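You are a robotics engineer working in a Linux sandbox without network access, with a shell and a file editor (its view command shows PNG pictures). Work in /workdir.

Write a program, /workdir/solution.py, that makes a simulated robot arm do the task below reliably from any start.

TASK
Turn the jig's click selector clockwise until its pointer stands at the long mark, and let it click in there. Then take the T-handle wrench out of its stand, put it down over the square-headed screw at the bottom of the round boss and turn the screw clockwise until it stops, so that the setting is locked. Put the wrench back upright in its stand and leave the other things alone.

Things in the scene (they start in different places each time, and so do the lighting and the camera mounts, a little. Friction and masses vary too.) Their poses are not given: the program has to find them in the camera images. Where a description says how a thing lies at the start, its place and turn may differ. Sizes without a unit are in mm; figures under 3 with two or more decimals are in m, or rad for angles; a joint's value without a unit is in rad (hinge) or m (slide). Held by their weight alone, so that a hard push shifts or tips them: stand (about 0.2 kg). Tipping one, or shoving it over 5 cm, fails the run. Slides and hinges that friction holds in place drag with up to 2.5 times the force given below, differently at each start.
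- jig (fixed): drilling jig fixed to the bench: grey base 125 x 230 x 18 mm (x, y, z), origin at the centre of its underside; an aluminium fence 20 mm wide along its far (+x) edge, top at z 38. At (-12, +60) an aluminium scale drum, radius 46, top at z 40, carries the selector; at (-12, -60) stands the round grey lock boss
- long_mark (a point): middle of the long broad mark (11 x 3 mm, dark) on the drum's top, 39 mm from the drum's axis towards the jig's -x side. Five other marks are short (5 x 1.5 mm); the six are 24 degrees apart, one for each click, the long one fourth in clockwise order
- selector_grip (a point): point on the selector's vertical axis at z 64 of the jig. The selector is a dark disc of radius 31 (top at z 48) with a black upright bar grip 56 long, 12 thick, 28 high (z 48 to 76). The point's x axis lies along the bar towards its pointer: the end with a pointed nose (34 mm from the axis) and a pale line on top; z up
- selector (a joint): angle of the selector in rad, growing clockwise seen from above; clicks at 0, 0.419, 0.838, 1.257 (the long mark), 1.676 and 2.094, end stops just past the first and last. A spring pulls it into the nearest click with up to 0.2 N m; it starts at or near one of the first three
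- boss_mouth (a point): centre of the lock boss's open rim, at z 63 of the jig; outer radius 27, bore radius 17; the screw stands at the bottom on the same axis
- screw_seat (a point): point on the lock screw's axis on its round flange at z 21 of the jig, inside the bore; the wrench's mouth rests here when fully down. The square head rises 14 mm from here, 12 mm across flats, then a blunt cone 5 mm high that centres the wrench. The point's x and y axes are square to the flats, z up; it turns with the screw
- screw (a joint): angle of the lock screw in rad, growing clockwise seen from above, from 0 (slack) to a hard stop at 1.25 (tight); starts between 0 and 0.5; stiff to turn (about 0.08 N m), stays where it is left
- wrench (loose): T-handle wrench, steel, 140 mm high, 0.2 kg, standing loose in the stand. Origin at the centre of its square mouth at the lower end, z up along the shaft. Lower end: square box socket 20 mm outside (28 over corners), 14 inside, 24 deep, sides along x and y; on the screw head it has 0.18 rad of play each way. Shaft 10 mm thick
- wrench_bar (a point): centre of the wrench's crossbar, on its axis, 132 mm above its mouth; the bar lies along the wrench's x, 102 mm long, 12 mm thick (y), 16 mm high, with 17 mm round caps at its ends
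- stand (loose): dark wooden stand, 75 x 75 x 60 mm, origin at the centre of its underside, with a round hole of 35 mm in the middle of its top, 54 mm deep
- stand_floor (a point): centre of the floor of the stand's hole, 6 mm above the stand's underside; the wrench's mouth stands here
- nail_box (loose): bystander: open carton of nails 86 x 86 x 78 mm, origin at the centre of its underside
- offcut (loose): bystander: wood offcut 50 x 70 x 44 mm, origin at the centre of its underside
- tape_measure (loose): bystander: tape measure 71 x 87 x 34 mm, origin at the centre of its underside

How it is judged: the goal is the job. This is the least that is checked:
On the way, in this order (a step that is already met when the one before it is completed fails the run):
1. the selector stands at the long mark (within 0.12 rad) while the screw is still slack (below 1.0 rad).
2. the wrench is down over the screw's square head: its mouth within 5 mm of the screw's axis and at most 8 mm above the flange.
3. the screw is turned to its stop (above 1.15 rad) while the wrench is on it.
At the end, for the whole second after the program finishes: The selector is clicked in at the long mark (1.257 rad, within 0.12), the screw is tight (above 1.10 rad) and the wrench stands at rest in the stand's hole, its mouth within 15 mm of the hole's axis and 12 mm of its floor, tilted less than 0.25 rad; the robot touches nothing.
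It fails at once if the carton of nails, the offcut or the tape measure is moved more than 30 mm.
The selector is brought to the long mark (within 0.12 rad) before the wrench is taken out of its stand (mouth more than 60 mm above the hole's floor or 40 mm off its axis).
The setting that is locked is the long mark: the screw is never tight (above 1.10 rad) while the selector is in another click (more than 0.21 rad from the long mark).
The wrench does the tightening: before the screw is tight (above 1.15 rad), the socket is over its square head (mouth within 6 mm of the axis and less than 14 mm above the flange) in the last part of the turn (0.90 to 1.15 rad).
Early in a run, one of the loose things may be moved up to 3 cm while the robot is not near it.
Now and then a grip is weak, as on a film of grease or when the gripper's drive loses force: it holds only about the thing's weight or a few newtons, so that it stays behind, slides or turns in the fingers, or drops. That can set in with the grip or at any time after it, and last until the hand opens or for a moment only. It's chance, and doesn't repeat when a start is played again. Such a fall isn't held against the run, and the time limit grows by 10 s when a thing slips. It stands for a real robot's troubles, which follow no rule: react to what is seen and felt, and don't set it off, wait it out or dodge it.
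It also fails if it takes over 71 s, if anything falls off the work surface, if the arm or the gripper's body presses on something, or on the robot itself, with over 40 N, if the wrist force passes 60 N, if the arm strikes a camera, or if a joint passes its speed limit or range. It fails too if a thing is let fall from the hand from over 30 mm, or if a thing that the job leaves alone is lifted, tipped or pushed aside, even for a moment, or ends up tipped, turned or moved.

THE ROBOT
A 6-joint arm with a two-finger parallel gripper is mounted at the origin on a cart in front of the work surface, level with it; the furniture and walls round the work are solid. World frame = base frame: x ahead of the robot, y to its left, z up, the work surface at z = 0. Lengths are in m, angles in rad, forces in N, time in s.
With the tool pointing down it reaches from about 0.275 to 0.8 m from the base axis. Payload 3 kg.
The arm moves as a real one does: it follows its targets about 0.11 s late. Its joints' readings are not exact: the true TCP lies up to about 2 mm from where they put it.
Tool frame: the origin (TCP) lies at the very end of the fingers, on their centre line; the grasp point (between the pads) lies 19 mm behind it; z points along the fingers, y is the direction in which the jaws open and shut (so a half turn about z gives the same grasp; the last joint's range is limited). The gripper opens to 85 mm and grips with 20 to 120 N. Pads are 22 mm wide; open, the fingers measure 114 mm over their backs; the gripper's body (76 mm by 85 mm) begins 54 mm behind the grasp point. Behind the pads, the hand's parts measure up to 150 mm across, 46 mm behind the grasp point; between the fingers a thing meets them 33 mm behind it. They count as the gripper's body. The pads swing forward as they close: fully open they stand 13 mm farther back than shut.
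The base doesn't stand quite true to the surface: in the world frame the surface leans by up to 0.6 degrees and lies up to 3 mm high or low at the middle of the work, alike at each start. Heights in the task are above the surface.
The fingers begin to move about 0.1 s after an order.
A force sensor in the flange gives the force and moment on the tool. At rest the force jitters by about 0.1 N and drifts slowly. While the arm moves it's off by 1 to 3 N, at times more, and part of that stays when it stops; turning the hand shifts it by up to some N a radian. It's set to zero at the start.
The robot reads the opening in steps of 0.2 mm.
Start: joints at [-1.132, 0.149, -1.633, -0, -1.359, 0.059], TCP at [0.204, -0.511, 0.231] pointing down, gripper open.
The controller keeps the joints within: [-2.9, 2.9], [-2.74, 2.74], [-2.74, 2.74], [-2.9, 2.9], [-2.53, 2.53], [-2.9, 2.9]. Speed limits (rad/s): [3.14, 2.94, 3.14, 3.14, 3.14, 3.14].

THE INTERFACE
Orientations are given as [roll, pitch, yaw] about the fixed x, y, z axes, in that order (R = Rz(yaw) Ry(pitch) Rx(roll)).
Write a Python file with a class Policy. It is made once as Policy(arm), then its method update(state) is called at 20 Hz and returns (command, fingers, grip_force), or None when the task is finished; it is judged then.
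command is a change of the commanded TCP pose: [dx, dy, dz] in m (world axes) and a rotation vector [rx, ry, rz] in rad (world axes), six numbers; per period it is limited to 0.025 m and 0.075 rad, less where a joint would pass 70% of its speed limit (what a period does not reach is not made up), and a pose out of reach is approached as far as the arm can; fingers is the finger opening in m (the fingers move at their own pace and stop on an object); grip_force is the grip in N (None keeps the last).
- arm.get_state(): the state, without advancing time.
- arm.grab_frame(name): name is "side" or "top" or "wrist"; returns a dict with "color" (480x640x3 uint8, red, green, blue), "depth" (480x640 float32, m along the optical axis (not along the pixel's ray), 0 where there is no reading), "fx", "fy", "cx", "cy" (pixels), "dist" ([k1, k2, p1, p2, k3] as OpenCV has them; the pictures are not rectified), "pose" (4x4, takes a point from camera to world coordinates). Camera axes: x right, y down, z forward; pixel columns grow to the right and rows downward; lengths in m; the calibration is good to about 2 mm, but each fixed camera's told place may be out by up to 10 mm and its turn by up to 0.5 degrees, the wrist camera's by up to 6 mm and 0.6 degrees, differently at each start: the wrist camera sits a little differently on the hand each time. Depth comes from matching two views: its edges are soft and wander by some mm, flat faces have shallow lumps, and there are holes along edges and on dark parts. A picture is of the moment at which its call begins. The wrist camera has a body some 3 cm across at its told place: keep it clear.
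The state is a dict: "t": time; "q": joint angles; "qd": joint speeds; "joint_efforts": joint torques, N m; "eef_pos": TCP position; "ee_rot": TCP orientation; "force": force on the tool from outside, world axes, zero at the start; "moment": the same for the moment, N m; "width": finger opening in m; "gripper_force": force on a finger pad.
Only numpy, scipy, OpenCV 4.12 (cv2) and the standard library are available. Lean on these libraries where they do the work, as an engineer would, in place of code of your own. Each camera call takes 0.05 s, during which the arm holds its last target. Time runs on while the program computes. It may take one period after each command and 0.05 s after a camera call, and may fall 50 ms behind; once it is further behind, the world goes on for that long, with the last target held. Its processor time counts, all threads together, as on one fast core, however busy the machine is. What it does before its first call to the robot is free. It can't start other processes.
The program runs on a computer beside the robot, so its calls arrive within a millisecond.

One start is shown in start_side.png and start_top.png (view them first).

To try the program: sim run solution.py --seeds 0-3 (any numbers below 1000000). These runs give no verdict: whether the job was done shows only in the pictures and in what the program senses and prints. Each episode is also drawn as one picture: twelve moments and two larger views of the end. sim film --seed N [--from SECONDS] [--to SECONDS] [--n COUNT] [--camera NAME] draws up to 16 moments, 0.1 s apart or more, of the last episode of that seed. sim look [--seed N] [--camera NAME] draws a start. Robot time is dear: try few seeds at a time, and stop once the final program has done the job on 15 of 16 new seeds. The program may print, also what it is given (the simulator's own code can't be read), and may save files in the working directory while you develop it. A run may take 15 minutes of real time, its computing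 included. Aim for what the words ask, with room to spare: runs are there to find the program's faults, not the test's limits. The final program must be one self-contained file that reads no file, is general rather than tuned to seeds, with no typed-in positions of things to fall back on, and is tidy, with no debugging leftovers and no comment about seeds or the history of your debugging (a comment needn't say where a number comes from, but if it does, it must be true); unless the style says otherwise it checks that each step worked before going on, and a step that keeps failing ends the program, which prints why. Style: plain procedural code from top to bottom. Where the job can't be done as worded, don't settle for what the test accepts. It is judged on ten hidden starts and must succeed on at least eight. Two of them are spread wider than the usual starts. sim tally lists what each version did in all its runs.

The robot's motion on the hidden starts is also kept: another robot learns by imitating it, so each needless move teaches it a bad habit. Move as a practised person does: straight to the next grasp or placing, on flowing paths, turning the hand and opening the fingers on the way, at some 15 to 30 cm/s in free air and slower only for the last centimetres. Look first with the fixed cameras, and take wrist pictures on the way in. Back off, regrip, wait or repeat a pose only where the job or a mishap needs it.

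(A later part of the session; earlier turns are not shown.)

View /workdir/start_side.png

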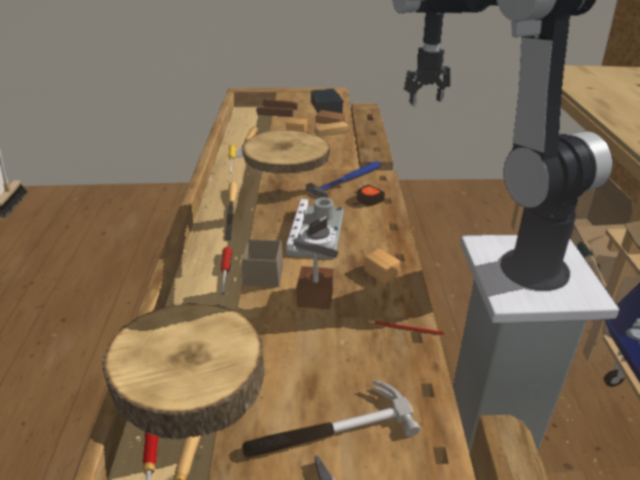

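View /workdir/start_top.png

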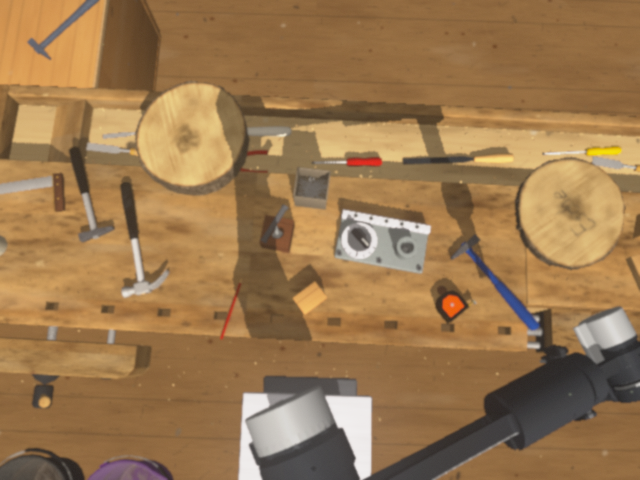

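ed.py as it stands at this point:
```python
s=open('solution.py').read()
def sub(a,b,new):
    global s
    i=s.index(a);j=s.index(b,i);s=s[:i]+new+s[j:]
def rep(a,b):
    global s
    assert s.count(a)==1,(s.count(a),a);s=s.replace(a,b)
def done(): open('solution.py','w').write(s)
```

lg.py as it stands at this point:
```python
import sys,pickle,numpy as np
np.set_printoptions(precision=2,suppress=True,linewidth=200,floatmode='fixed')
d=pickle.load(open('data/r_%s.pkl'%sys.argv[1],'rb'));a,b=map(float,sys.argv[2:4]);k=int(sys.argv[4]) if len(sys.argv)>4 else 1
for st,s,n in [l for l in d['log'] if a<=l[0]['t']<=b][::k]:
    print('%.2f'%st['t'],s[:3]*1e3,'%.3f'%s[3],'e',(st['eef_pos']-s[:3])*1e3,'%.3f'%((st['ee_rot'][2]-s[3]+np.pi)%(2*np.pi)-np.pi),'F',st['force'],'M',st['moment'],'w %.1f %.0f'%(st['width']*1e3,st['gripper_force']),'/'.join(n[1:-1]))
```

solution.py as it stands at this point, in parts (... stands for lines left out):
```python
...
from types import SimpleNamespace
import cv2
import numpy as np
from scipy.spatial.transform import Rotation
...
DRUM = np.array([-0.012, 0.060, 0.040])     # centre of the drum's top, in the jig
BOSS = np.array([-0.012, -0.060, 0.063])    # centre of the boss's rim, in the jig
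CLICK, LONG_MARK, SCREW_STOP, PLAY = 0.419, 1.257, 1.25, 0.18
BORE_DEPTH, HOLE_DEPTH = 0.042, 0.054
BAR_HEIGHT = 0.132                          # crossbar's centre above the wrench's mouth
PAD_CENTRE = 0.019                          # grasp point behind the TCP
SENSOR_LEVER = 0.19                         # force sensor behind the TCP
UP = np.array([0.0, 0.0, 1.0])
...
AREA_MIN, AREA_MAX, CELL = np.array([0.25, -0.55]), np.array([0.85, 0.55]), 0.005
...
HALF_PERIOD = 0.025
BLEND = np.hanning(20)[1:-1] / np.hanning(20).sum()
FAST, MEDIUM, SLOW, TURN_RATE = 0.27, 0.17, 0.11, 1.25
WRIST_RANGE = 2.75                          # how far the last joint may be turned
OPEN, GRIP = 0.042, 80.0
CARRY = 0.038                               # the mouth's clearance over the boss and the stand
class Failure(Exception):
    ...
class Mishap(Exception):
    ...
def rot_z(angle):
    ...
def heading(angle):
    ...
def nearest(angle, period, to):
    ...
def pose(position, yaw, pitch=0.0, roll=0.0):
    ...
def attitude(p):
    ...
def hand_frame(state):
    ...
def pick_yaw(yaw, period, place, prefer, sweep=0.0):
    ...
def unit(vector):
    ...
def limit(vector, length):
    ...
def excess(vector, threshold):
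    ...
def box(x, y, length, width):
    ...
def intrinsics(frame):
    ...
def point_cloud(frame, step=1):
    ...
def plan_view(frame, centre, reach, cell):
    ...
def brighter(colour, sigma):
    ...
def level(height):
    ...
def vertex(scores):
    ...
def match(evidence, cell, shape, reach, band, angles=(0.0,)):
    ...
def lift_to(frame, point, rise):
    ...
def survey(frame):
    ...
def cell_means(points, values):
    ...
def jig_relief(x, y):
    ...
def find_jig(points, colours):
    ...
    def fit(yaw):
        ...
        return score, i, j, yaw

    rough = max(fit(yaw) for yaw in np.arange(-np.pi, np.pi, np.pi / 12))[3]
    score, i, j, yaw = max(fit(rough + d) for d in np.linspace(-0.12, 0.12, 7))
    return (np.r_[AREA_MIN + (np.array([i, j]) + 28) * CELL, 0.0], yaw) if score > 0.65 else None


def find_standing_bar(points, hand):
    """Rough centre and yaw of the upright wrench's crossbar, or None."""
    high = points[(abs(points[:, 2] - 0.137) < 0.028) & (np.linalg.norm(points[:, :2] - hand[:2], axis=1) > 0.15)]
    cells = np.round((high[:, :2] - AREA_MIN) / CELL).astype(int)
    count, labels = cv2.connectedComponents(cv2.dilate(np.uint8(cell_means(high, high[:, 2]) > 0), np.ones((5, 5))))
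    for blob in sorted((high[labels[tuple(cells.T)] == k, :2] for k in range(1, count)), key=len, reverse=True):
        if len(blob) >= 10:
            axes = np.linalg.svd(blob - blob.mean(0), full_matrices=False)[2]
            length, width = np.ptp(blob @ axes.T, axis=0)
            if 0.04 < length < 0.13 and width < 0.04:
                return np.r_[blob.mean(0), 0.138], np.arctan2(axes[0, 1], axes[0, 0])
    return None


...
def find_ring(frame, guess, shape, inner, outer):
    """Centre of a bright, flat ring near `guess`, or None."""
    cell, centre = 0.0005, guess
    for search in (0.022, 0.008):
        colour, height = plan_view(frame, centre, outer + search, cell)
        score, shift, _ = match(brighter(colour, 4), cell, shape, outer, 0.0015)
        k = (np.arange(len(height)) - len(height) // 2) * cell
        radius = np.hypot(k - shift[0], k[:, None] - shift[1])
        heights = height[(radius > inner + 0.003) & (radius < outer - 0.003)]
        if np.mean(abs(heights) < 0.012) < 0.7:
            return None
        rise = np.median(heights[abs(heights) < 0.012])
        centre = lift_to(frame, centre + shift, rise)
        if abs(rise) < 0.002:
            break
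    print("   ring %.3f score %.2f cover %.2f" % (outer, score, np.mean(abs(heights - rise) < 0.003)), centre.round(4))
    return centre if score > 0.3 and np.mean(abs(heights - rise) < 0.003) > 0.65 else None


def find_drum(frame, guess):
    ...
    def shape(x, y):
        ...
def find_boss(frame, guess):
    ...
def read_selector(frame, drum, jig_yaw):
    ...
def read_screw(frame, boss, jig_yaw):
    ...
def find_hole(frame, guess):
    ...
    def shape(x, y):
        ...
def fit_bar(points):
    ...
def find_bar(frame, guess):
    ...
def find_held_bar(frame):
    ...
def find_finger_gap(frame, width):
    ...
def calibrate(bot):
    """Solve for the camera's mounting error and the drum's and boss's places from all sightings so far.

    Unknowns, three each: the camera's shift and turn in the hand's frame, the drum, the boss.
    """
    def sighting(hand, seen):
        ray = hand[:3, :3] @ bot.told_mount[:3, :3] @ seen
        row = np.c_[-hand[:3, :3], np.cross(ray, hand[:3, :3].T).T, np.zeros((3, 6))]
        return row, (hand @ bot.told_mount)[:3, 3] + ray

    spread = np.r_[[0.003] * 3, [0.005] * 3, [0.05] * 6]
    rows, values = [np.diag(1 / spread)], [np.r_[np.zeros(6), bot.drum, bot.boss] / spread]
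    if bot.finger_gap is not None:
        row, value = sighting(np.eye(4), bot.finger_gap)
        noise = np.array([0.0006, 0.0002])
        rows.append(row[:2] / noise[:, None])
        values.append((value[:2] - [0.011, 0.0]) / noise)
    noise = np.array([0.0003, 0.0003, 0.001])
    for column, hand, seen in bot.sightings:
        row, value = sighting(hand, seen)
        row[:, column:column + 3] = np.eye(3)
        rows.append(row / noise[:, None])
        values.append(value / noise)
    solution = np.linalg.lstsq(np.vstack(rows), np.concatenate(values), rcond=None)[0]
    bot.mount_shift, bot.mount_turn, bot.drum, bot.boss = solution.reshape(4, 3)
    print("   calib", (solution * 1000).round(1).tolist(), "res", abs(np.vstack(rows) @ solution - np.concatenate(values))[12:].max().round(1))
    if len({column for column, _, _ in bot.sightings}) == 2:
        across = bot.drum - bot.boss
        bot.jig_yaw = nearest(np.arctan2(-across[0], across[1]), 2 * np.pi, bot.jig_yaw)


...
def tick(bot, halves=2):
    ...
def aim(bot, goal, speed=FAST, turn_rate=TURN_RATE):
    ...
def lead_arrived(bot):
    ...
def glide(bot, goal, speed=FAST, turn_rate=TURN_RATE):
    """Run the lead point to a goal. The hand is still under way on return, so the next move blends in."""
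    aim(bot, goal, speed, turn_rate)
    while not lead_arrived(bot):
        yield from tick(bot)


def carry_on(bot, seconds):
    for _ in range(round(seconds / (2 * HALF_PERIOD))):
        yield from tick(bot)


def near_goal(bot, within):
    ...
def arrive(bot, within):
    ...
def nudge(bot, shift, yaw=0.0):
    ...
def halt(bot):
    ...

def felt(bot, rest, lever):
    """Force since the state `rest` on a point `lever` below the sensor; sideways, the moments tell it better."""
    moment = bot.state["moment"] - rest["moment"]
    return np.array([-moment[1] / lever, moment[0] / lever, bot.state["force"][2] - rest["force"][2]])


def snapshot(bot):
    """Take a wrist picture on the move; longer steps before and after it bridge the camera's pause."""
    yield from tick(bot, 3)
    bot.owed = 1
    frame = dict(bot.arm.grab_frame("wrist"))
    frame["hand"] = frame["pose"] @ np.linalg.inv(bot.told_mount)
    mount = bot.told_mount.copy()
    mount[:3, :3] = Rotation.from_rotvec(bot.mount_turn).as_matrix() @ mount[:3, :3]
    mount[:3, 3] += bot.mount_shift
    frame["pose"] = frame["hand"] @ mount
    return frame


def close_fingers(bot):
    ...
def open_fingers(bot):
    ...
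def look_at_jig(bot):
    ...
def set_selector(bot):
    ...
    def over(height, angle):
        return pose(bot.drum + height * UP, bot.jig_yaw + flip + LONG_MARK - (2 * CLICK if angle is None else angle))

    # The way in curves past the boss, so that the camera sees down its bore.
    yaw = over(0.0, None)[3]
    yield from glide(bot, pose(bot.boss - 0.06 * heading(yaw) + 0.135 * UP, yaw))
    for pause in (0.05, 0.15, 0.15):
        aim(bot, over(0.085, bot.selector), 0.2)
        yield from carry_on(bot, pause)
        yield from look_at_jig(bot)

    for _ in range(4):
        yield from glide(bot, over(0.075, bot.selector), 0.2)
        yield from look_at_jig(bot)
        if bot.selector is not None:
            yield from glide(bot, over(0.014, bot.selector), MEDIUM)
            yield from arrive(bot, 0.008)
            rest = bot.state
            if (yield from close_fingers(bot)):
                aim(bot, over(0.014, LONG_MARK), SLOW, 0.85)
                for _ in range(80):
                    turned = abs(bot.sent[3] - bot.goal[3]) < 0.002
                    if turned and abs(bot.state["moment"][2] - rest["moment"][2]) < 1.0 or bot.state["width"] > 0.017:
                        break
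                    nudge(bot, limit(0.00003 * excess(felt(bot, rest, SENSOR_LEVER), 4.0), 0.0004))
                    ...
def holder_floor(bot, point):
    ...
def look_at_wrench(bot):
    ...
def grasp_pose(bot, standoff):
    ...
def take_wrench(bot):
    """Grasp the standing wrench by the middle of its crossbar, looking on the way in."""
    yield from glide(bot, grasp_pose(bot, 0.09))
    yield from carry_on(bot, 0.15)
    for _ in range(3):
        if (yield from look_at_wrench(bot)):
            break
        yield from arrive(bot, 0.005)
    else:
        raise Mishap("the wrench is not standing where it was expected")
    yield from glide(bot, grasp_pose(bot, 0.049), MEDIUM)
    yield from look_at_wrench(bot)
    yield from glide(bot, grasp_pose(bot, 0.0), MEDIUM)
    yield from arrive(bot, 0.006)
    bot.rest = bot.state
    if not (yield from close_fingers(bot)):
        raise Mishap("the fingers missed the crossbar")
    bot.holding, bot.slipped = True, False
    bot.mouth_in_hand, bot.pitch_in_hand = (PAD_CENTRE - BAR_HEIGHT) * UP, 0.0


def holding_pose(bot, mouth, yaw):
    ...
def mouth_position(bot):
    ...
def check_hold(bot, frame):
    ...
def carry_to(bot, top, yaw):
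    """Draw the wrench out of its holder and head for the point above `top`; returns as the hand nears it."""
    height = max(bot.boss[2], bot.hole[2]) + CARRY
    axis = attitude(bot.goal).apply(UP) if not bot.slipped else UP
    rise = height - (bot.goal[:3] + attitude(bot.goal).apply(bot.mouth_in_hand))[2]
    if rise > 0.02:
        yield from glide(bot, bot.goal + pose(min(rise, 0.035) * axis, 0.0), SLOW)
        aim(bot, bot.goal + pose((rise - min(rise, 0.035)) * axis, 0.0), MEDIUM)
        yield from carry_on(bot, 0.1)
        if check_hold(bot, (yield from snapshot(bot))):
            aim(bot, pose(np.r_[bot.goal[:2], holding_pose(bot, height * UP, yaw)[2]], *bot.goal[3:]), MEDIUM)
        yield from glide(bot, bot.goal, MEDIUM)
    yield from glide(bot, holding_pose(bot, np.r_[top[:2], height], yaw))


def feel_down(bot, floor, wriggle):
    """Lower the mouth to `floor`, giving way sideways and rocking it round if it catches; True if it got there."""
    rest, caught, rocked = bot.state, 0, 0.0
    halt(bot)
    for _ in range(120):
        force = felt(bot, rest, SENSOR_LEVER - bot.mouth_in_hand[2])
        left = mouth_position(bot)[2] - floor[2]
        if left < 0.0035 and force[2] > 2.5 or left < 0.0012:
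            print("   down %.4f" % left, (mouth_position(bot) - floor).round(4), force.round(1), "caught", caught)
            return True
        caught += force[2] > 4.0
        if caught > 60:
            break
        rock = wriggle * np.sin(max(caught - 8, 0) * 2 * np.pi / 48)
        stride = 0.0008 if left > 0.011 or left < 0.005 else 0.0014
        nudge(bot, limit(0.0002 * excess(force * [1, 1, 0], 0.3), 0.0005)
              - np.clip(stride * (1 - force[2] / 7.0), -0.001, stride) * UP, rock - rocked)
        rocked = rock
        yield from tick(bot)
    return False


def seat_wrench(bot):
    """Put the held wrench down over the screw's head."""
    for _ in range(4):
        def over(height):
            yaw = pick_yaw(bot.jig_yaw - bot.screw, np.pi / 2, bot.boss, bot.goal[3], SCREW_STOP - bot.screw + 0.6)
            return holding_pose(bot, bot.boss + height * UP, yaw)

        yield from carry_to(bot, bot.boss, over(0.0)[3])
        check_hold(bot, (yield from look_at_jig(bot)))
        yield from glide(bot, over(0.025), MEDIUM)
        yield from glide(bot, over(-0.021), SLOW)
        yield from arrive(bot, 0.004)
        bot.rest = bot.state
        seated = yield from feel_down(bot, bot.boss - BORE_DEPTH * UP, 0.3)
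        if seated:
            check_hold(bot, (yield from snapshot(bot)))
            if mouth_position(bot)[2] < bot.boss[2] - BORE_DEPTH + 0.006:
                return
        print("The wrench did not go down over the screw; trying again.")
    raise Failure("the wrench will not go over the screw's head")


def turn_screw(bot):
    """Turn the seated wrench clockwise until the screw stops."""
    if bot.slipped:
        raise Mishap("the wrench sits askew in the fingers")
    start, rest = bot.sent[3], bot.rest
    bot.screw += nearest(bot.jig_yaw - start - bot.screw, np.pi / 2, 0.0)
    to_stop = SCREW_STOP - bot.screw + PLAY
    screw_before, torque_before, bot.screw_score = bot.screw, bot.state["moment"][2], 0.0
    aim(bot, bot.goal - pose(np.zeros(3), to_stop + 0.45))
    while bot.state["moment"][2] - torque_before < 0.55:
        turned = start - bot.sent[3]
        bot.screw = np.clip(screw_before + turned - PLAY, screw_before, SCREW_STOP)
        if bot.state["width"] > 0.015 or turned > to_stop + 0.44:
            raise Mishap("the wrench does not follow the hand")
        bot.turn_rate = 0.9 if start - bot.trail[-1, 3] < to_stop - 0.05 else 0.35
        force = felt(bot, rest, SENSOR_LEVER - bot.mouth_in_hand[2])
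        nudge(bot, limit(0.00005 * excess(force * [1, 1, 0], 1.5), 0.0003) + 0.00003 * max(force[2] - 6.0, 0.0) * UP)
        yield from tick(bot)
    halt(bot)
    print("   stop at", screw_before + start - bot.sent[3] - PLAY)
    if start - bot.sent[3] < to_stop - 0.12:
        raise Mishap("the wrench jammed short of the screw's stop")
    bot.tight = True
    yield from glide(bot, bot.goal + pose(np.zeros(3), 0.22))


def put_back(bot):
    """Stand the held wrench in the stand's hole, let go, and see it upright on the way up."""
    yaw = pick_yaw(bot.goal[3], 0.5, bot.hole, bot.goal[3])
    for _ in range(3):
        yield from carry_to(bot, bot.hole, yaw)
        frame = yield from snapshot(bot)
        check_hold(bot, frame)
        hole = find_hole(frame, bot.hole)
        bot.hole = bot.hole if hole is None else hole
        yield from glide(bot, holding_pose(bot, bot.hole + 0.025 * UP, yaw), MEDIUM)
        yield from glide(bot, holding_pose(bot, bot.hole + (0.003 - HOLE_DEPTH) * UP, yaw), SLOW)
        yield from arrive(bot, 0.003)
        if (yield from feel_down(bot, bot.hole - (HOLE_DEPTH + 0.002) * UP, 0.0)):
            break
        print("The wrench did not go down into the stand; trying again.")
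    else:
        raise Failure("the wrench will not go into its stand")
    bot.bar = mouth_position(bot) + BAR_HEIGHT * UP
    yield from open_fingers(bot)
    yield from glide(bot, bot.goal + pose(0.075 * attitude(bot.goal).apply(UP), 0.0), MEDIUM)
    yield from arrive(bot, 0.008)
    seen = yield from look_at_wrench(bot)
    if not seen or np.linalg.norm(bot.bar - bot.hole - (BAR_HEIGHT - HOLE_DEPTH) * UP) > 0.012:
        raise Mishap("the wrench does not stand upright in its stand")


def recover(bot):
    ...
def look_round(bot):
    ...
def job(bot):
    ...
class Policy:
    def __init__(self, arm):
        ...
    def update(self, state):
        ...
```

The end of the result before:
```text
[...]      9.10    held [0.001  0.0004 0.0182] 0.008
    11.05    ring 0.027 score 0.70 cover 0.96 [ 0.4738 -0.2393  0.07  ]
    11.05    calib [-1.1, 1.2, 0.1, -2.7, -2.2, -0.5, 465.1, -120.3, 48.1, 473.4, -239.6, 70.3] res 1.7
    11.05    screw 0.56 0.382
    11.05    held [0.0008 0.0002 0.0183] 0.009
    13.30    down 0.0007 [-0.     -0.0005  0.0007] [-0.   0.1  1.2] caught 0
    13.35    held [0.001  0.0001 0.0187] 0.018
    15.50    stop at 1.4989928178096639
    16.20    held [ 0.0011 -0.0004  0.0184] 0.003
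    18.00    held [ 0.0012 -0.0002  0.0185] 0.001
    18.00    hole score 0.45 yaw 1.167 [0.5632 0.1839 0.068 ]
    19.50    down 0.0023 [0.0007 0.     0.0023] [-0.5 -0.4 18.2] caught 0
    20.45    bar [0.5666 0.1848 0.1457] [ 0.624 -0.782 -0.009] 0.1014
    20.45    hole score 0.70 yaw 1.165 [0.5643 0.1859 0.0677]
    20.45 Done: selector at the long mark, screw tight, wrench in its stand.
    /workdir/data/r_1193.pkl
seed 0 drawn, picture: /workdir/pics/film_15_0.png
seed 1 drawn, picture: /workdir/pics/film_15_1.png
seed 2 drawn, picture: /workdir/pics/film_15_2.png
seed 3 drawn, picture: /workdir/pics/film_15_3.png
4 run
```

```bash
cd /workdir; python3 lg.py 4135 9.9 10.9 ; echo; python3 lg.py 4135 14 17 2 ; echo;python3 lg.py 4135 18.3 19.4; echo; python3 lg.py 4135 5 7.2 2;  cat > spd.py <<'E'
import sys,pickle,numpy as np,cv2
ims=[]
for r in sys.argv[1:]:
    L=pickle.load(open('data/r_%s.pkl'%r,'rb'))['log'];t=np.array([l[0]['t'] for l in L]);p=np.array([l[0]['eef_pos'] for l in L]);y=np.unwrap([l[0]['ee_rot'][2] for l in L])
    v=np.linalg.norm(np.diff(p,axis=0),axis=1)/np.diff(t);w=abs(np.diff(y)/np.diff(t));im=np.full((330,1900,3),255,np.uint8);k=1850/t[-1]
    for a in (.1,.2,.3): cv2.line(im,(0,int(320-a*900)),(1900,int(320-a*900)),(200,200,200))
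    for s in range(int(t[-1])+1): cv2.putText(im,str(s),(int(s*k),12),0,.4,(0,0,0))
    F=np.array([np.linalg.norm(l[0]['force']) for l in L])
    for q,c in((v*900,(0,0,0)),(w*150,(0,0,255)),(p[1:,2]*900,(0,160,0)),(F[1:]*3,(255,100,0))): cv2.polylines(im,[np.int32(np.c_[t[1:]*k,320-q])],False,c,1,cv2.LINE_AA)
    ims.append(im)
cv2.imwrite('v.png',np.vstack(ims))
E
python3 spd.py 4135 2498 4108 1193
```

View /workdir/v.png

```text
9.90 [485.41 -39.20 125.52] 0.310 e [0.06 1.17 9.34] -0.009 F [-6.81 -3.26 -0.22] M [-0.11  0.21  0.05] w 42.0 0 take_wrench/arrive
9.95 [485.40 -39.22 125.14] 0.310 e [-0.31  1.13  5.01] -0.005 F [-6.47 -3.79 -0.84] M [-0.13  0.22  0.07] w 42.0 0 take_wrench/close_fingers
10.00 [485.40 -39.23 125.09] 0.310 e [-0.47  1.11  2.12] -0.002 F [-6.80 -3.74 -1.18] M [-0.15  0.23  0.07] w 42.0 0 take_wrench/close_fingers
10.05 [485.40 -39.23 125.09] 0.310 e [-0.39  1.06  0.73] -0.000 F [-6.96 -2.75 -0.62] M [-0.09  0.23  0.07] w 42.0 0 take_wrench/close_fingers
10.10 [485.40 -39.23 125.09] 0.310 e [-0.14  1.00  0.39] 0.001 F [-6.29 -2.96  0.26] M [-0.09  0.21  0.07] w 36.1 0 take_wrench/close_fingers
10.15 [485.40 -39.23 125.09] 0.310 e [0.06 0.97 0.40] 0.001 F [-5.91 -2.72  0.07] M [-0.09  0.20  0.07] w 28.6 0 take_wrench/close_fingers
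10.20 [485.40 -39.23 125.09] 0.310 e [0.16 0.94 0.41] 0.002 F [-6.11 -2.84 -0.04] M [-0.07  0.19  0.05] w 21.2 0 take_wrench/close_fingers
10.25 [485.40 -39.23 125.09] 0.310 e [0.18 0.65 0.41] 0.001 F [-6.30 -3.18  0.24] M [-0.11  0.21  0.06] w 13.8 0 take_wrench/close_fingers
10.30 [485.40 -39.23 125.14] 0.310 e [0.28 0.27 0.51] 0.001 F [-6.31 -2.84 14.55] M [0.18 0.30 0.05] w 10.4 82 seat_wrench/carry_to/glide
10.35 [485.41 -39.23 125.45] 0.310 e [0.27 0.07 0.20] 0.001 F [-6.15 -2.28 13.15] M [0.32 0.27 0.07] w 10.4 82 seat_wrench/carry_to/glide
10.40 [485.42 -39.22 126.40] 0.310 e [ 0.26  0.01 -0.74] 0.000 F [-6.15 -1.75 13.16] M [0.37 0.26 0.07] w 10.4 82 seat_wrench/carry_to/glide
10.45 [485.44 -39.22 128.30] 0.310 e [ 0.24 -0.02 -2.64] 0.000 F [-6.09 -1.65 13.04] M [0.38 0.26 0.07] w 10.4 82 seat_wrench/carry_to/glide
10.50 [485.47 -39.21 131.34] 0.310 e [ 0.20 -0.03 -5.68] 0.000 F [-6.01 -1.54 13.25] M [0.39 0.25 0.07] w 10.4 82 seat_wrench/carry_to/glide
10.55 [485.51 -39.19 135.45] 0.310 e [ 0.16 -0.04 -9.79] 0.000 F [-5.92 -1.52 13.11] M [0.38 0.26 0.07] w 10.4 82 seat_wrench/carry_to/glide
10.60 [485.56 -39.18 140.35] 0.310 e [ -0.01  -0.07 -14.68] 0.000 F [-4.60 -2.20 12.22] M [0.26 0.04 0.09] w 10.4 82 seat_wrench/carry_to/glide
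10.65 [485.61 -39.16 145.59] 0.310 e [ -1.50  -0.09 -19.60] 0.000 F [-6.27 -4.56 -3.45] M [-0.19  0.34  0.06] w 10.4 79 seat_wrench/carry_to/carry_on
10.70 [485.67 -39.14 150.89] 0.310 e [ -3.69  -0.09 -23.00] 0.000 F [-5.27 -4.08 -4.03] M [-0.21 -0.02  0.07] w 10.4 79 seat_wrench/carry_to/carry_on
10.75 [485.75 -39.12 159.16] 0.310 e [ -4.58  -0.10 -26.72] 0.000 F [-7.67 -4.30 -4.02] M [-0.15  0.29  0.07] w 10.4 79 seat_wrench/carry_to/snapshot
10.80 [485.85 -39.08 168.59] 0.310 e [ -3.99  -0.14 -29.59] 0.000 F [-6.94 -4.24 -4.10] M [-0.11  0.21  0.07] w 10.4 79 seat_wrench/carry_to/glide
10.90 [485.92 -39.06 175.79] 0.310 e [ -1.25  -0.20 -21.83] 0.001 F [-5.43 -3.71 -3.65] M [-0.12  0.18  0.05] w 10.4 79 seat_wrench/carry_to/glide

14.05 [503.98 117.24 139.84] 0.824 e [ 0.65 -0.10  0.97] 0.006 F [-7.72 -5.79 15.08] M [-0.23  0.48  0.09] w 10.4 82 turn_screw
14.15 [503.98 117.24 140.59] 0.793 e [ 0.65 -0.10  0.22] 0.037 F [-7.51 -5.75 15.11] M [-0.26  0.45  0.09] w 10.4 82 turn_screw
14.25 [503.98 117.24 141.32] 0.726 e [ 0.65 -0.10 -0.51] 0.084 F [-6.64 -6.28 15.07] M [-0.31  0.38  0.11] w 10.4 82 turn_screw
14.35 [503.98 117.24 142.03] 0.639 e [ 0.66 -0.10 -1.22] 0.121 F [-5.89 -5.77 14.55] M [-0.22  0.31  0.11] w 10.4 82 turn_screw
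14.45 [503.98 117.24 142.75] 0.549 e [ 0.68 -0.08 -1.93] 0.136 F [-6.22 -5.12 14.73] M [-0.08  0.19  0.11] w 10.4 82 turn_screw
14.55 [503.98 117.24 143.50] 0.459 e [ 0.69 -0.07 -2.67] 0.141 F [-5.96 -4.41 14.81] M [0.06 0.08 0.18] w 10.4 82 turn_screw
14.65 [503.98 117.24 144.22] 0.369 e [ 0.70 -0.08 -3.39] 0.142 F [-5.11 -3.94 14.52] M [-0.01 -0.02  0.27] w 10.4 82 turn_screw
14.75 [503.98 117.24 144.95] 0.279 e [ 0.70 -0.09 -4.11] 0.142 F [-5.23 -4.36 14.87] M [-0.09 -0.04  0.26] w 10.4 82 turn_screw
14.85 [503.99 117.24 145.68] 0.189 e [ 0.46 -0.16 -4.85] 0.142 F [-4.41 -3.64 14.56] M [-0.08 -0.27  0.27] w 10.4 82 turn_screw
14.95 [504.07 117.26 146.41] 0.099 e [ 0.10 -0.27 -5.56] 0.142 F [-3.69 -2.83 14.94] M [-0.04 -0.49  0.27] w 10.4 82 turn_screw
15.05 [504.21 117.29 147.16] 0.009 e [-0.30 -0.38 -6.30] 0.142 F [-2.66 -3.45 16.12] M [-0.02 -0.70  0.25] w 10.4 82 turn_screw
15.15 [504.39 117.33 147.45] -0.081 e [-0.71 -0.47 -6.49] 0.141 F [-2.73 -2.13  6.54] M [ 0.01 -0.83  0.25] w 10.4 81 turn_screw
15.25 [504.62 117.37 147.55] -0.165 e [-1.10 -0.56 -6.52] 0.135 F [-1.09 -1.59  3.09] M [-0.01 -0.95  0.26] w 10.4 80 turn_screw
15.35 [504.87 117.40 147.55] -0.230 e [-1.43 -0.62 -6.48] 0.114 F [-0.96 -2.03 -0.53] M [-0.05 -0.98  0.25] w 10.4 80 turn_screw
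15.45 [505.13 117.43 147.55] -0.275 e [-1.71 -0.65 -6.44] 0.086 F [-0.63 -0.66 -2.04] M [-0.07 -0.99  0.24] w 10.4 80 turn_screw
15.55 [505.37 117.45 147.55] -0.311 e [-1.97 -0.67 -6.40] 0.066 F [-0.89 -2.29 -5.72] M [-0.13 -0.96  0.24] w 10.4 79 turn_screw
15.65 [505.61 117.46 147.55] -0.346 e [-2.23 -0.69 -6.36] 0.059 F [ 0.40 -1.59 -8.14] M [-0.12 -0.98  0.22] w 10.4 79 turn_screw
15.75 [505.86 117.48 147.55] -0.381 e [-2.47 -0.70 -6.32] 0.058 F [ -0.16  -1.38 -10.05] M [-0.15 -0.94  0.22] w 10.4 79 turn_screw
15.85 [506.07 117.48 147.55] -0.416 e [-2.66 -0.70 -6.24] 0.058 F [ -1.67  -1.34 -10.55] M [-0.21 -0.84  0.33] w 10.4 78 turn_screw
15.95 [506.27 117.48 147.55] -0.451 e [-2.82 -0.68 -6.11] 0.058 F [ -0.82  -0.74 -12.49] M [-0.24 -0.82  0.44] w 10.4 78 turn_screw
16.05 [506.46 117.46 147.55] -0.486 e [-2.96 -0.65 -6.00] 0.058 F [ -1.22  -1.65 -13.60] M [-0.28 -0.77  0.53] w 10.4 78 turn_screw
16.15 [506.63 117.45 147.55] -0.521 e [-3.10 -0.63 -5.91] 0.059 F [ -0.92  -1.58 -15.66] M [-0.30 -0.74  0.61] w 10.4 78 turn_screw
16.25 [506.63 117.45 147.55] -0.516 e [-3.07 -0.61 -5.81] 0.021 F [ -0.83  -1.83 -15.43] M [-0.32 -0.72  0.58] w 10.4 78 turn_screw/glide
16.35 [506.63 117.45 147.55] -0.484 e [-3.43 -0.69 -5.52] -0.026 F [ -0.58  -1.18 -34.20] M [-0.18 -1.08  0.48] w 10.2 78 turn_screw/glide
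16.45 [506.63 117.45 147.91] -0.411 e [-3.04 -0.59 -4.92] -0.087 F [ -0.34  -1.69 -29.83] M [-0.33 -0.85  0.38] w 10.2 79 put_back/carry_to/glide
16.55 [506.63 117.45 150.76] -0.338 e [-2.13 -0.33 -6.06] -0.108 F [ -2.98  -1.18 -18.62] M [-0.45 -0.23  0.26] w 10.2 80 put_back/carry_to/glide
16.65 [506.63 117.45 157.90] -0.305 e [ -1.77  -0.23 -11.71] -0.073 F [ -3.70  -1.79 -11.58] M [-0.41 -0.08  0.16] w 10.2 81 put_back/carry_to/glide
16.75 [506.63 117.45 168.04] -0.301 e [ -1.57  -0.17 -18.59] -0.029 F [-3.88 -1.40 -6.66] M [-0.29 -0.18  0.08] w 10.2 82 put_back/carry_to/carry_on
16.85 [506.63 117.45 181.62] -0.301 e [ -1.38  -0.07 -23.53] -0.008 F [-4.96 -0.42 -3.30] M [-0.00  0.16  0.05] w 10.2 82 put_back/carry_to/snapshot
17.00 [506.62 117.34 197.96] -0.301 e [ -0.16   0.39 -20.02] -0.001 F [-4.61 -1.38 -2.92] M [-0.03  0.15  0.02] w 10.2 82 put_back/carry_to/glide

18.30 [482.69 -38.22 166.62] -0.301 e [ 0.72  0.71 20.06] 0.001 F [-3.65 -1.52 -2.29] M [-0.04  0.16  0.02] w 10.2 82 put_back/glide
18.35 [482.69 -38.22 161.12] -0.301 e [ 0.55  0.61 19.18] 0.001 F [-4.82 -0.97 -2.81] M [-0.04  0.19  0.03] w 10.2 82 put_back/glide
18.40 [482.69 -38.22 155.62] -0.301 e [ 0.40  0.51 18.48] 0.001 F [-4.40 -0.98 -3.03] M [-0.03  0.16  0.03] w 10.2 82 put_back/glide
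18.45 [482.69 -38.22 150.12] -0.301 e [ 0.29  0.41 17.98] 0.001 F [-4.93 -0.82 -2.58] M [-0.02  0.15  0.03] w 10.2 82 put_back/glide
18.50 [482.69 -38.22 144.71] -0.301 e [ 0.23  0.31 17.57] 0.000 F [-5.51 -1.34 -2.57] M [-0.02  0.18  0.03] w 10.2 82 put_back/arrive
18.55 [482.69 -38.22 139.62] -0.301 e [ 0.20  0.23 16.96] 0.000 F [-5.41 -0.51 -2.70] M [-0.02  0.19  0.02] w 10.2 82 put_back/arrive
18.60 [482.69 -38.22 135.22] -0.301 e [ 0.18  0.17 15.77] 0.000 F [-5.40 -0.92 -3.32] M [-0.05  0.17  0.03] w 10.2 82 put_back/arrive
18.65 [482.69 -38.22 131.83] -0.301 e [ 0.14  0.12 13.74] -0.000 F [-5.04 -0.34 -3.24] M [-0.01  0.16  0.04] w 10.2 82 put_back/arrive
18.70 [482.69 -38.22 129.57] -0.301 e [ 0.06  0.08 10.94] -0.000 F [-4.37 -1.66 -3.73] M [-0.05  0.17  0.03] w 10.2 82 put_back/arrive
18.75 [482.69 -38.22 128.35] -0.301 e [-0.07  0.06  7.75] -0.000 F [-4.79 -1.17 -3.34] M [-0.03  0.18  0.04] w 10.2 82 put_back/arrive
18.80 [482.69 -38.22 127.86] -0.301 e [-0.19  0.04  4.76] -0.000 F [-4.98 -0.58 -3.24] M [-0.03  0.17  0.03] w 10.2 82 put_back/arrive
18.85 [482.69 -38.22 126.46] -0.301 e [-0.26  0.02  3.77] -0.000 F [-4.47 -1.44 -3.42] M [-0.05  0.16  0.03] w 10.2 82 put_back/feel_down
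18.90 [482.69 -38.22 125.07] -0.301 e [-0.23  0.02  3.78] -0.000 F [-3.78 -1.56 -3.34] M [-0.06  0.13  0.02] w 10.2 82 put_back/feel_down
18.95 [482.69 -38.22 123.71] -0.301 e [-0.05  0.01  4.28] -0.000 F [-3.96 -1.48 -3.23] M [-0.06  0.15  0.02] w 10.2 82 put_back/feel_down
19.00 [482.69 -38.22 122.98] -0.301 e [0.22 0.01 4.12] -0.000 F [-4.81 -1.94 -2.84] M [-0.04  0.16  0.04] w 10.2 82 put_back/feel_down
19.05 [482.69 -38.22 122.23] -0.301 e [0.39 0.01 3.76] -0.000 F [-3.66 -1.58 -2.96] M [-0.05  0.13  0.02] w 10.2 82 put_back/feel_down
19.10 [482.69 -38.22 122.23] -0.301 e [ 1.02 -0.23  3.41] 0.000 F [-4.14 -0.28 22.91] M [0.16 0.33 0.02] w 10.2 86 put_back/open_fingers
19.15 [482.69 -38.22 122.23] -0.301 e [ 1.40 -0.50  3.38] 0.000 F [-5.33  0.37 24.83] M [0.36 0.66 0.02] w 10.2 86 put_back/open_fingers
19.20 [482.69 -38.22 122.23] -0.301 e [ 1.50 -0.52  3.38] 0.000 F [-6.20  0.48 25.48] M [0.31 0.79 0.02] w 10.2 86 put_back/open_fingers
19.25 [482.69 -38.22 122.30] -0.301 e [ 1.35 -0.50  2.69] 0.000 F [-4.34 -0.57  0.77] M [-0.03  0.14  0.04] w 16.2 0 put_back/glide
19.30 [482.69 -38.22 122.79] -0.301 e [ 1.06 -0.49  1.24] 0.000 F [-5.29 -0.67 -0.35] M [-0.02  0.17  0.04] w 23.6 0 put_back/glide
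19.35 [482.69 -38.22 124.25] -0.301 e [ 0.63 -0.48 -0.88] 0.000 F [-5.49 -1.19 -1.10] M [-0.04  0.20  0.03] w 31.1 0 put_back/glide
19.40 [482.69 -38.22 127.19] -0.301 e [ 0.51 -0.49 -4.00] 0.000 F [-5.58 -1.62 -0.94] M [-0.05  0.19  0.02] w 38.5 0 put_back/glide

5.00 [548.91 228.29  60.20] 0.864 e [ 0.15 -0.46  0.64] -0.000 F [-6.69 -6.24 -0.39] M [-0.22  0.22  0.09] w 28.6 0 set_selector/close_fingers
5.10 [548.91 228.29  60.20] 0.864 e [ 0.31 -0.38  0.63] -0.000 F [-6.62 -6.49 -0.46] M [-0.21  0.23  0.08] w 13.8 0 set_selector/close_fingers
5.20 [548.97 227.87  60.87] 0.861 e [ 0.65 -0.20  0.20] 0.003 F [ -4.21 -20.17  20.06] M [-2.39  0.02  0.07] w 10.0 84 set_selector
5.30 [549.03 227.45  61.56] 0.839 e [ 0.59  0.23 -0.48] 0.025 F [ -3.34 -21.00  19.95] M [-2.62 -0.09  0.08] w 10.0 84 set_selector
5.40 [549.09 227.04  62.24] 0.784 e [ 0.53  0.63 -1.17] 0.070 F [ -3.28 -21.03  19.74] M [-2.68 -0.10  0.38] w 10.0 84 set_selector
5.50 [549.15 226.62  62.92] 0.704 e [ 0.47  1.06 -1.84] 0.112 F [ -3.27 -21.32  19.31] M [-2.74 -0.15  0.92] w 10.0 85 set_selector
5.60 [549.21 226.21  63.60] 0.620 e [ 0.40  1.48 -2.52] 0.134 F [ -3.68 -20.10  20.26] M [-2.73 -0.18  1.45] w 10.0 88 set_selector
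5.70 [549.28 225.79  64.28] 0.535 e [ 0.34  1.91 -3.20] 0.141 F [ -3.47 -20.18  20.31] M [-2.75 -0.14  1.81] w 10.2 93 set_selector
5.80 [549.33 225.39  64.97] 0.450 e [ 0.28  2.31 -3.88] 0.143 F [ -4.21 -18.80  20.99] M [-2.70 -0.08  1.95] w 10.2 96 set_selector
5.90 [549.57 224.92  65.45] 0.365 e [ 0.01  2.78 -4.28] 0.144 F [  0.44 -17.95   6.04] M [-2.38 -0.97  1.87] w 10.2 94 set_selector
6.00 [549.85 224.44  65.72] 0.280 e [-0.27  3.26 -4.55] 0.145 F [  1.77 -15.06   4.98] M [-2.30 -1.00  1.86] w 10.2 93 set_selector
6.10 [550.11 223.98  66.00] 0.195 e [-0.54  3.73 -4.84] 0.146 F [  0.93 -14.35   5.32] M [-2.25 -0.93  1.96] w 10.2 94 set_selector
6.20 [550.46 223.57  66.27] 0.110 e [-0.91  4.14 -5.09] 0.147 F [  3.84 -13.88   4.69] M [-2.04 -1.37  2.04] w 10.2 97 set_selector
6.30 [550.81 223.17  66.52] 0.025 e [-1.26  4.55 -5.34] 0.148 F [  2.63 -12.82   4.84] M [-1.98 -1.32  2.06] w 10.2 98 set_selector
6.40 [551.16 222.78  66.77] -0.060 e [-1.60  4.94 -5.59] 0.148 F [  3.30 -12.52   4.17] M [-1.94 -1.32  1.96] w 10.2 96 set_selector
6.50 [551.52 222.56  66.93] -0.145 e [-1.97  5.11 -5.75] 0.148 F [ 2.94 -6.10  2.92] M [-0.82 -1.30  1.88] w 10.2 94 set_selector
6.60 [551.76 222.51  67.08] -0.230 e [-2.21  5.14 -5.90] 0.149 F [ 3.01 -4.41  3.62] M [-0.50 -1.15  1.95] w 10.2 95 set_selector
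6.70 [552.00 222.48  67.24] -0.309 e [-2.45  5.18 -6.06] 0.143 F [ 4.42 -2.59  3.79] M [-0.41 -1.17  2.07] w 10.2 97 set_selector
6.80 [552.33 222.49  67.38] -0.362 e [-2.79  5.18 -6.18] 0.116 F [ 4.92 -1.26  2.14] M [-0.16 -1.51  1.99] w 10.2 97 set_selector
6.90 [552.68 222.52  67.50] -0.382 e [-3.15  5.15 -6.33] 0.071 F [ 6.17 -0.88  2.63] M [-0.04 -1.63  1.66] w 10.0 89 set_selector
7.00 [552.86 222.54  67.53] -0.384 e [-3.33  5.14 -6.37] 0.035 F [ 7.11  0.49 -2.12] M [ 0.11 -1.74  1.05] w 10.0 82 set_selector/open_fingers
7.10 [552.86 222.54  67.53] -0.384 e [-3.33  5.15 -6.35] 0.019 F [ 7.99  1.25 -9.24] M [ 0.24 -1.83  0.41] w 10.0 80 set_selector/open_fingers
7.20 [552.84 222.58  68.42] -0.384 e [-5.27  4.14 -7.15] 0.014 F [-3.74  0.94  0.44] M [0.04 0.13 0.02] w 23.4 0 set_selector/glide
```

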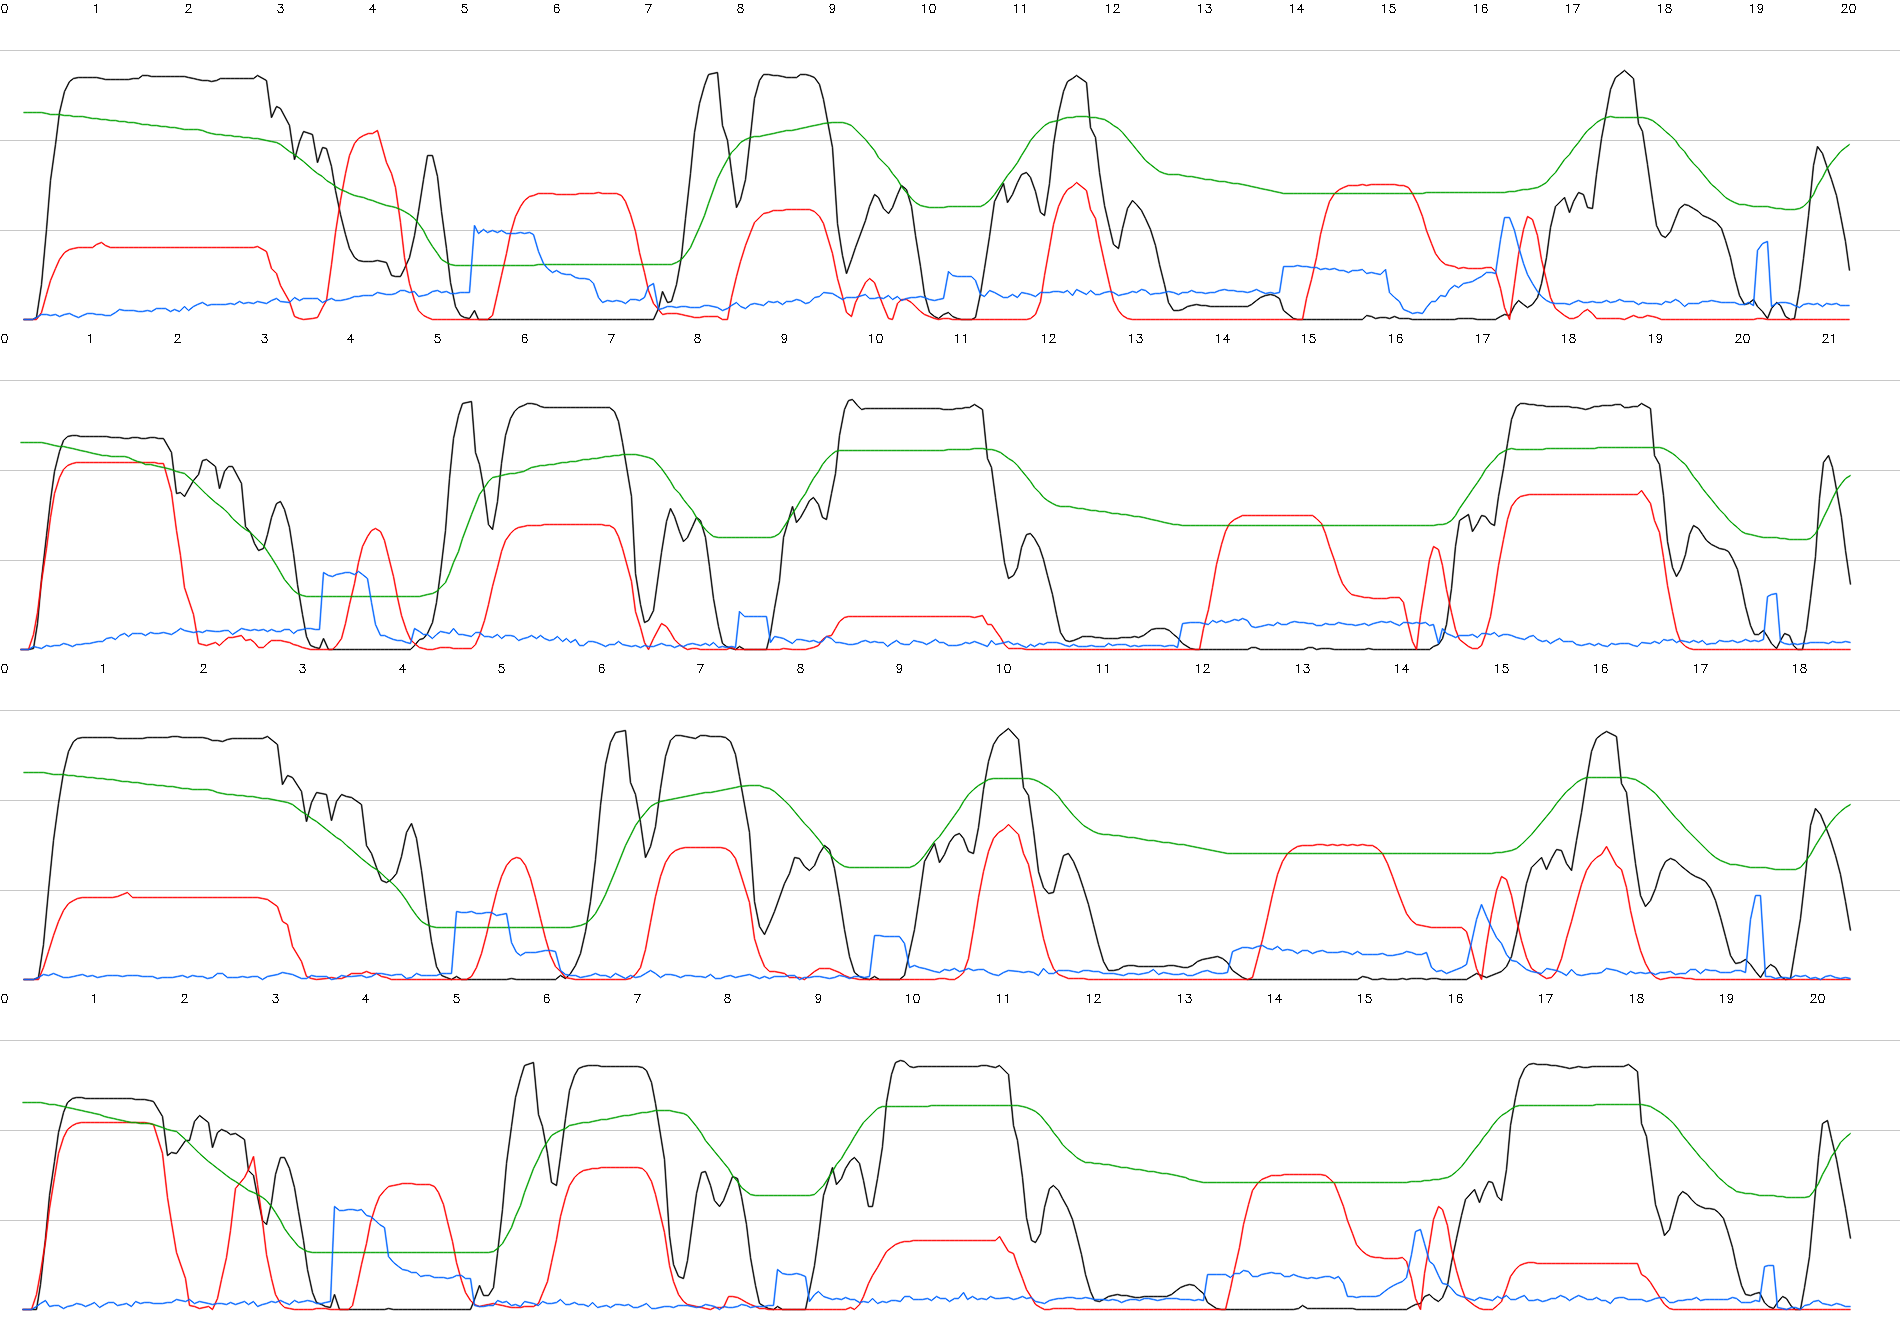

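```bash
cd /workdir; cat > e3.py <<'E'
from ed import *
sub('def feel_down(','def seat_wrench','''def feel_down(bot, floor, wriggle):
    """Lower the mouth to `floor`, giving way sideways and rocking it round if it catches; True if it got there."""
    rest, caught, rocked = bot.state, 0, 0.0
    halt(bot)
    for _ in range(120):
        force = felt(bot, rest, SENSOR_LEVER - bot.mouth_in_hand[2])
        left = mouth_position(bot)[2] - floor[2]
        if left < 0.004 and force[2] > 3.0 or left < 0.0012:
            print("   down", (mouth_position(bot) - floor).round(4), force.round(1), "caught", caught)
            return True
        caught += force[2] > 4.0
        if caught > 60:
            break
        rock = wriggle * np.sin(max(caught - 8, 0) * 2 * np.pi / 48)
        stride = 0.0008 if left > 0.011 else np.clip(0.2 * left - 0.0003, 0.0002, 0.0014)
        nudge(bot, limit(0.0002 * excess(force * [1, 1, 0], 0.3), 0.0005)
              - np.clip(stride * (1 - force[2] / 7.0), -0.001, stride) * UP, rock - rocked)
        rocked = rock
        yield from tick(bot)
    return False


''')
rep("yield from glide(bot, over(-0.021), SLOW)\n        yield from arrive(bot, 0.004)\n        bot.rest = bot.state\n        seated = yield from feel_down(bot, bot.boss - BORE_DEPTH * UP, 0.3)\n        if seated:",
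"yield from glide(bot, over(0.018 - BORE_DEPTH), SLOW)\n        yield from arrive(bot, 0.005)\n        if (yield from feel_down(bot, bot.boss + (0.0015 - BORE_DEPTH) * UP, 0.3)):")
rep("    bot.rest = bot.state\n","")
rep("start, rest = bot.sent[3], bot.rest","start, rest = bot.sent[3], bot.state")
rep('''screw_before, torque_before, bot.screw_score = bot.screw, bot.state["moment"][2], 0.0''','''screw_before, bot.screw_score = bot.screw, 0.35''')
rep('''- torque_before < 0.55''','''- rest["moment"][2] < 0.5''')
rep("< to_stop - 0.05 else","< to_stop + 0.05 else")
rep("to_stop + 0.45","to_stop + 0.55");rep("to_stop + 0.44","to_stop + 0.54")
sub("        force = felt(bot, rest, SENSOR_LEVER - bot.mouth_in_hand[2])\n        nudge(bot, limit(0.00005","        yield from tick","        give_way(bot, felt(bot, rest, SENSOR_LEVER - bot.mouth_in_hand[2]), 5.0)\n")
rep("< to_stop - 0.12","< to_stop + 0.08")
rep("nudge(bot, limit(0.00003 * excess(felt(bot, rest, SENSOR_LEVER), 4.0), 0.0004))","give_way(bot, felt(bot, rest, SENSOR_LEVER), 15.0)")
rep("def snapshot(",'''def give_way(bot, force, threshold):
    """Yield sideways to a force beyond a threshold."""
    nudge(bot, limit(0.00003 * excess(force * [1, 1, 0], threshold), 0.0003))


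def snapshot(''')
rep("        yield from glide(bot, bot.goal + pose(min(rise, 0.035) * axis, 0.0), SLOW)\n",
"""        # The arm bows towards its base as it starts upwards; aiming a little outwards keeps the socket clear.
        outwards = 0.0025 * unit(bot.goal[:3] * [1, 1, 0])
        yield from glide(bot, bot.goal + pose(0.02 * axis + outwards, 0.0), SLOW)
""")
rep("(rise - min(rise, 0.035)) * axis, 0.0), MEDIUM)\n        yield from carry_on(bot, 0.1)","(rise - 0.02) * axis - outwards, 0.0), MEDIUM)\n        yield from carry_on(bot, 0.2)")
rep("        yield from carry_to(bot, bot.hole, yaw)\n","        yield from carry_to(bot, bot.hole, yaw)\n        aim(bot, holding_pose(bot, bot.hole + 0.025 * UP, yaw), SLOW)\n        yield from carry_on(bot, 0.1)\n")
rep("bot.hole - (HOLE_DEPTH + 0.002) * UP, 0.0","bot.hole - HOLE_DEPTH * UP, 0.0")
rep("(0.003 - HOLE_DEPTH) * UP, yaw), SLOW)\n        yield from arrive(bot, 0.003)","(0.002 - HOLE_DEPTH) * UP, yaw), SLOW)\n        yield from arrive(bot, 0.004)")
rep("< 0.003) > 0.65 else","< 0.003) > 0.8 else")
rep("np.array([0.0003, 0.0003, 0.001])","np.array([0.0005, 0.0005, 0.001])")
rep("def find_standing_bar(",'''def guess_click(frame, drum, jig_yaw):
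    """Which of the first three clicks the selector's dark grip seems to lie along, seen from afar."""
    colour, _ = plan_view(frame, drum + 0.03 * UP, 0.055, 0.002)
    clicks = CLICK * np.arange(3)
    scores = [match(-np.log(colour.mean(2) + 8), 0.002, lambda x, y: box(x, y, 0.05, 0.012), 0.028, 0.005,
                    [jig_yaw + LONG_MARK - click])[0] for click in clicks]
    print(np.round(scores, 2))
    return clicks[np.argmax(scores)]


def find_standing_bar(''')
done()
E
python3 e3.py; cat > z6.py <<'E'
from solution import *
import pickle,glob
for p in sorted(glob.glob('data/s*')):
    f=pickle.load(open(p,'rb'))['top'];o,a=find_jig(*survey(f));print(o,guess_click(f,o+rot_z(a)@DRUM,a))
E
python3 z6.py
```

```text
[2.   2.   2.02]
[0.54  0.165 0.   ] 0.838
[1.98 1.99 2.03]
[ 0.485 -0.19   0.   ] 0.838
[1.96 1.93 1.99]
[ 0.52 -0.17  0.  ] 0.838
[1.97 2.   1.95]
[0.555 0.14  0.   ] 0.419
[1.99 1.94 1.96]
[ 0.575 -0.225  0.   ] 0.0
[1.98 1.99 1.95]
[0.525 0.155 0.   ] 0.419
```

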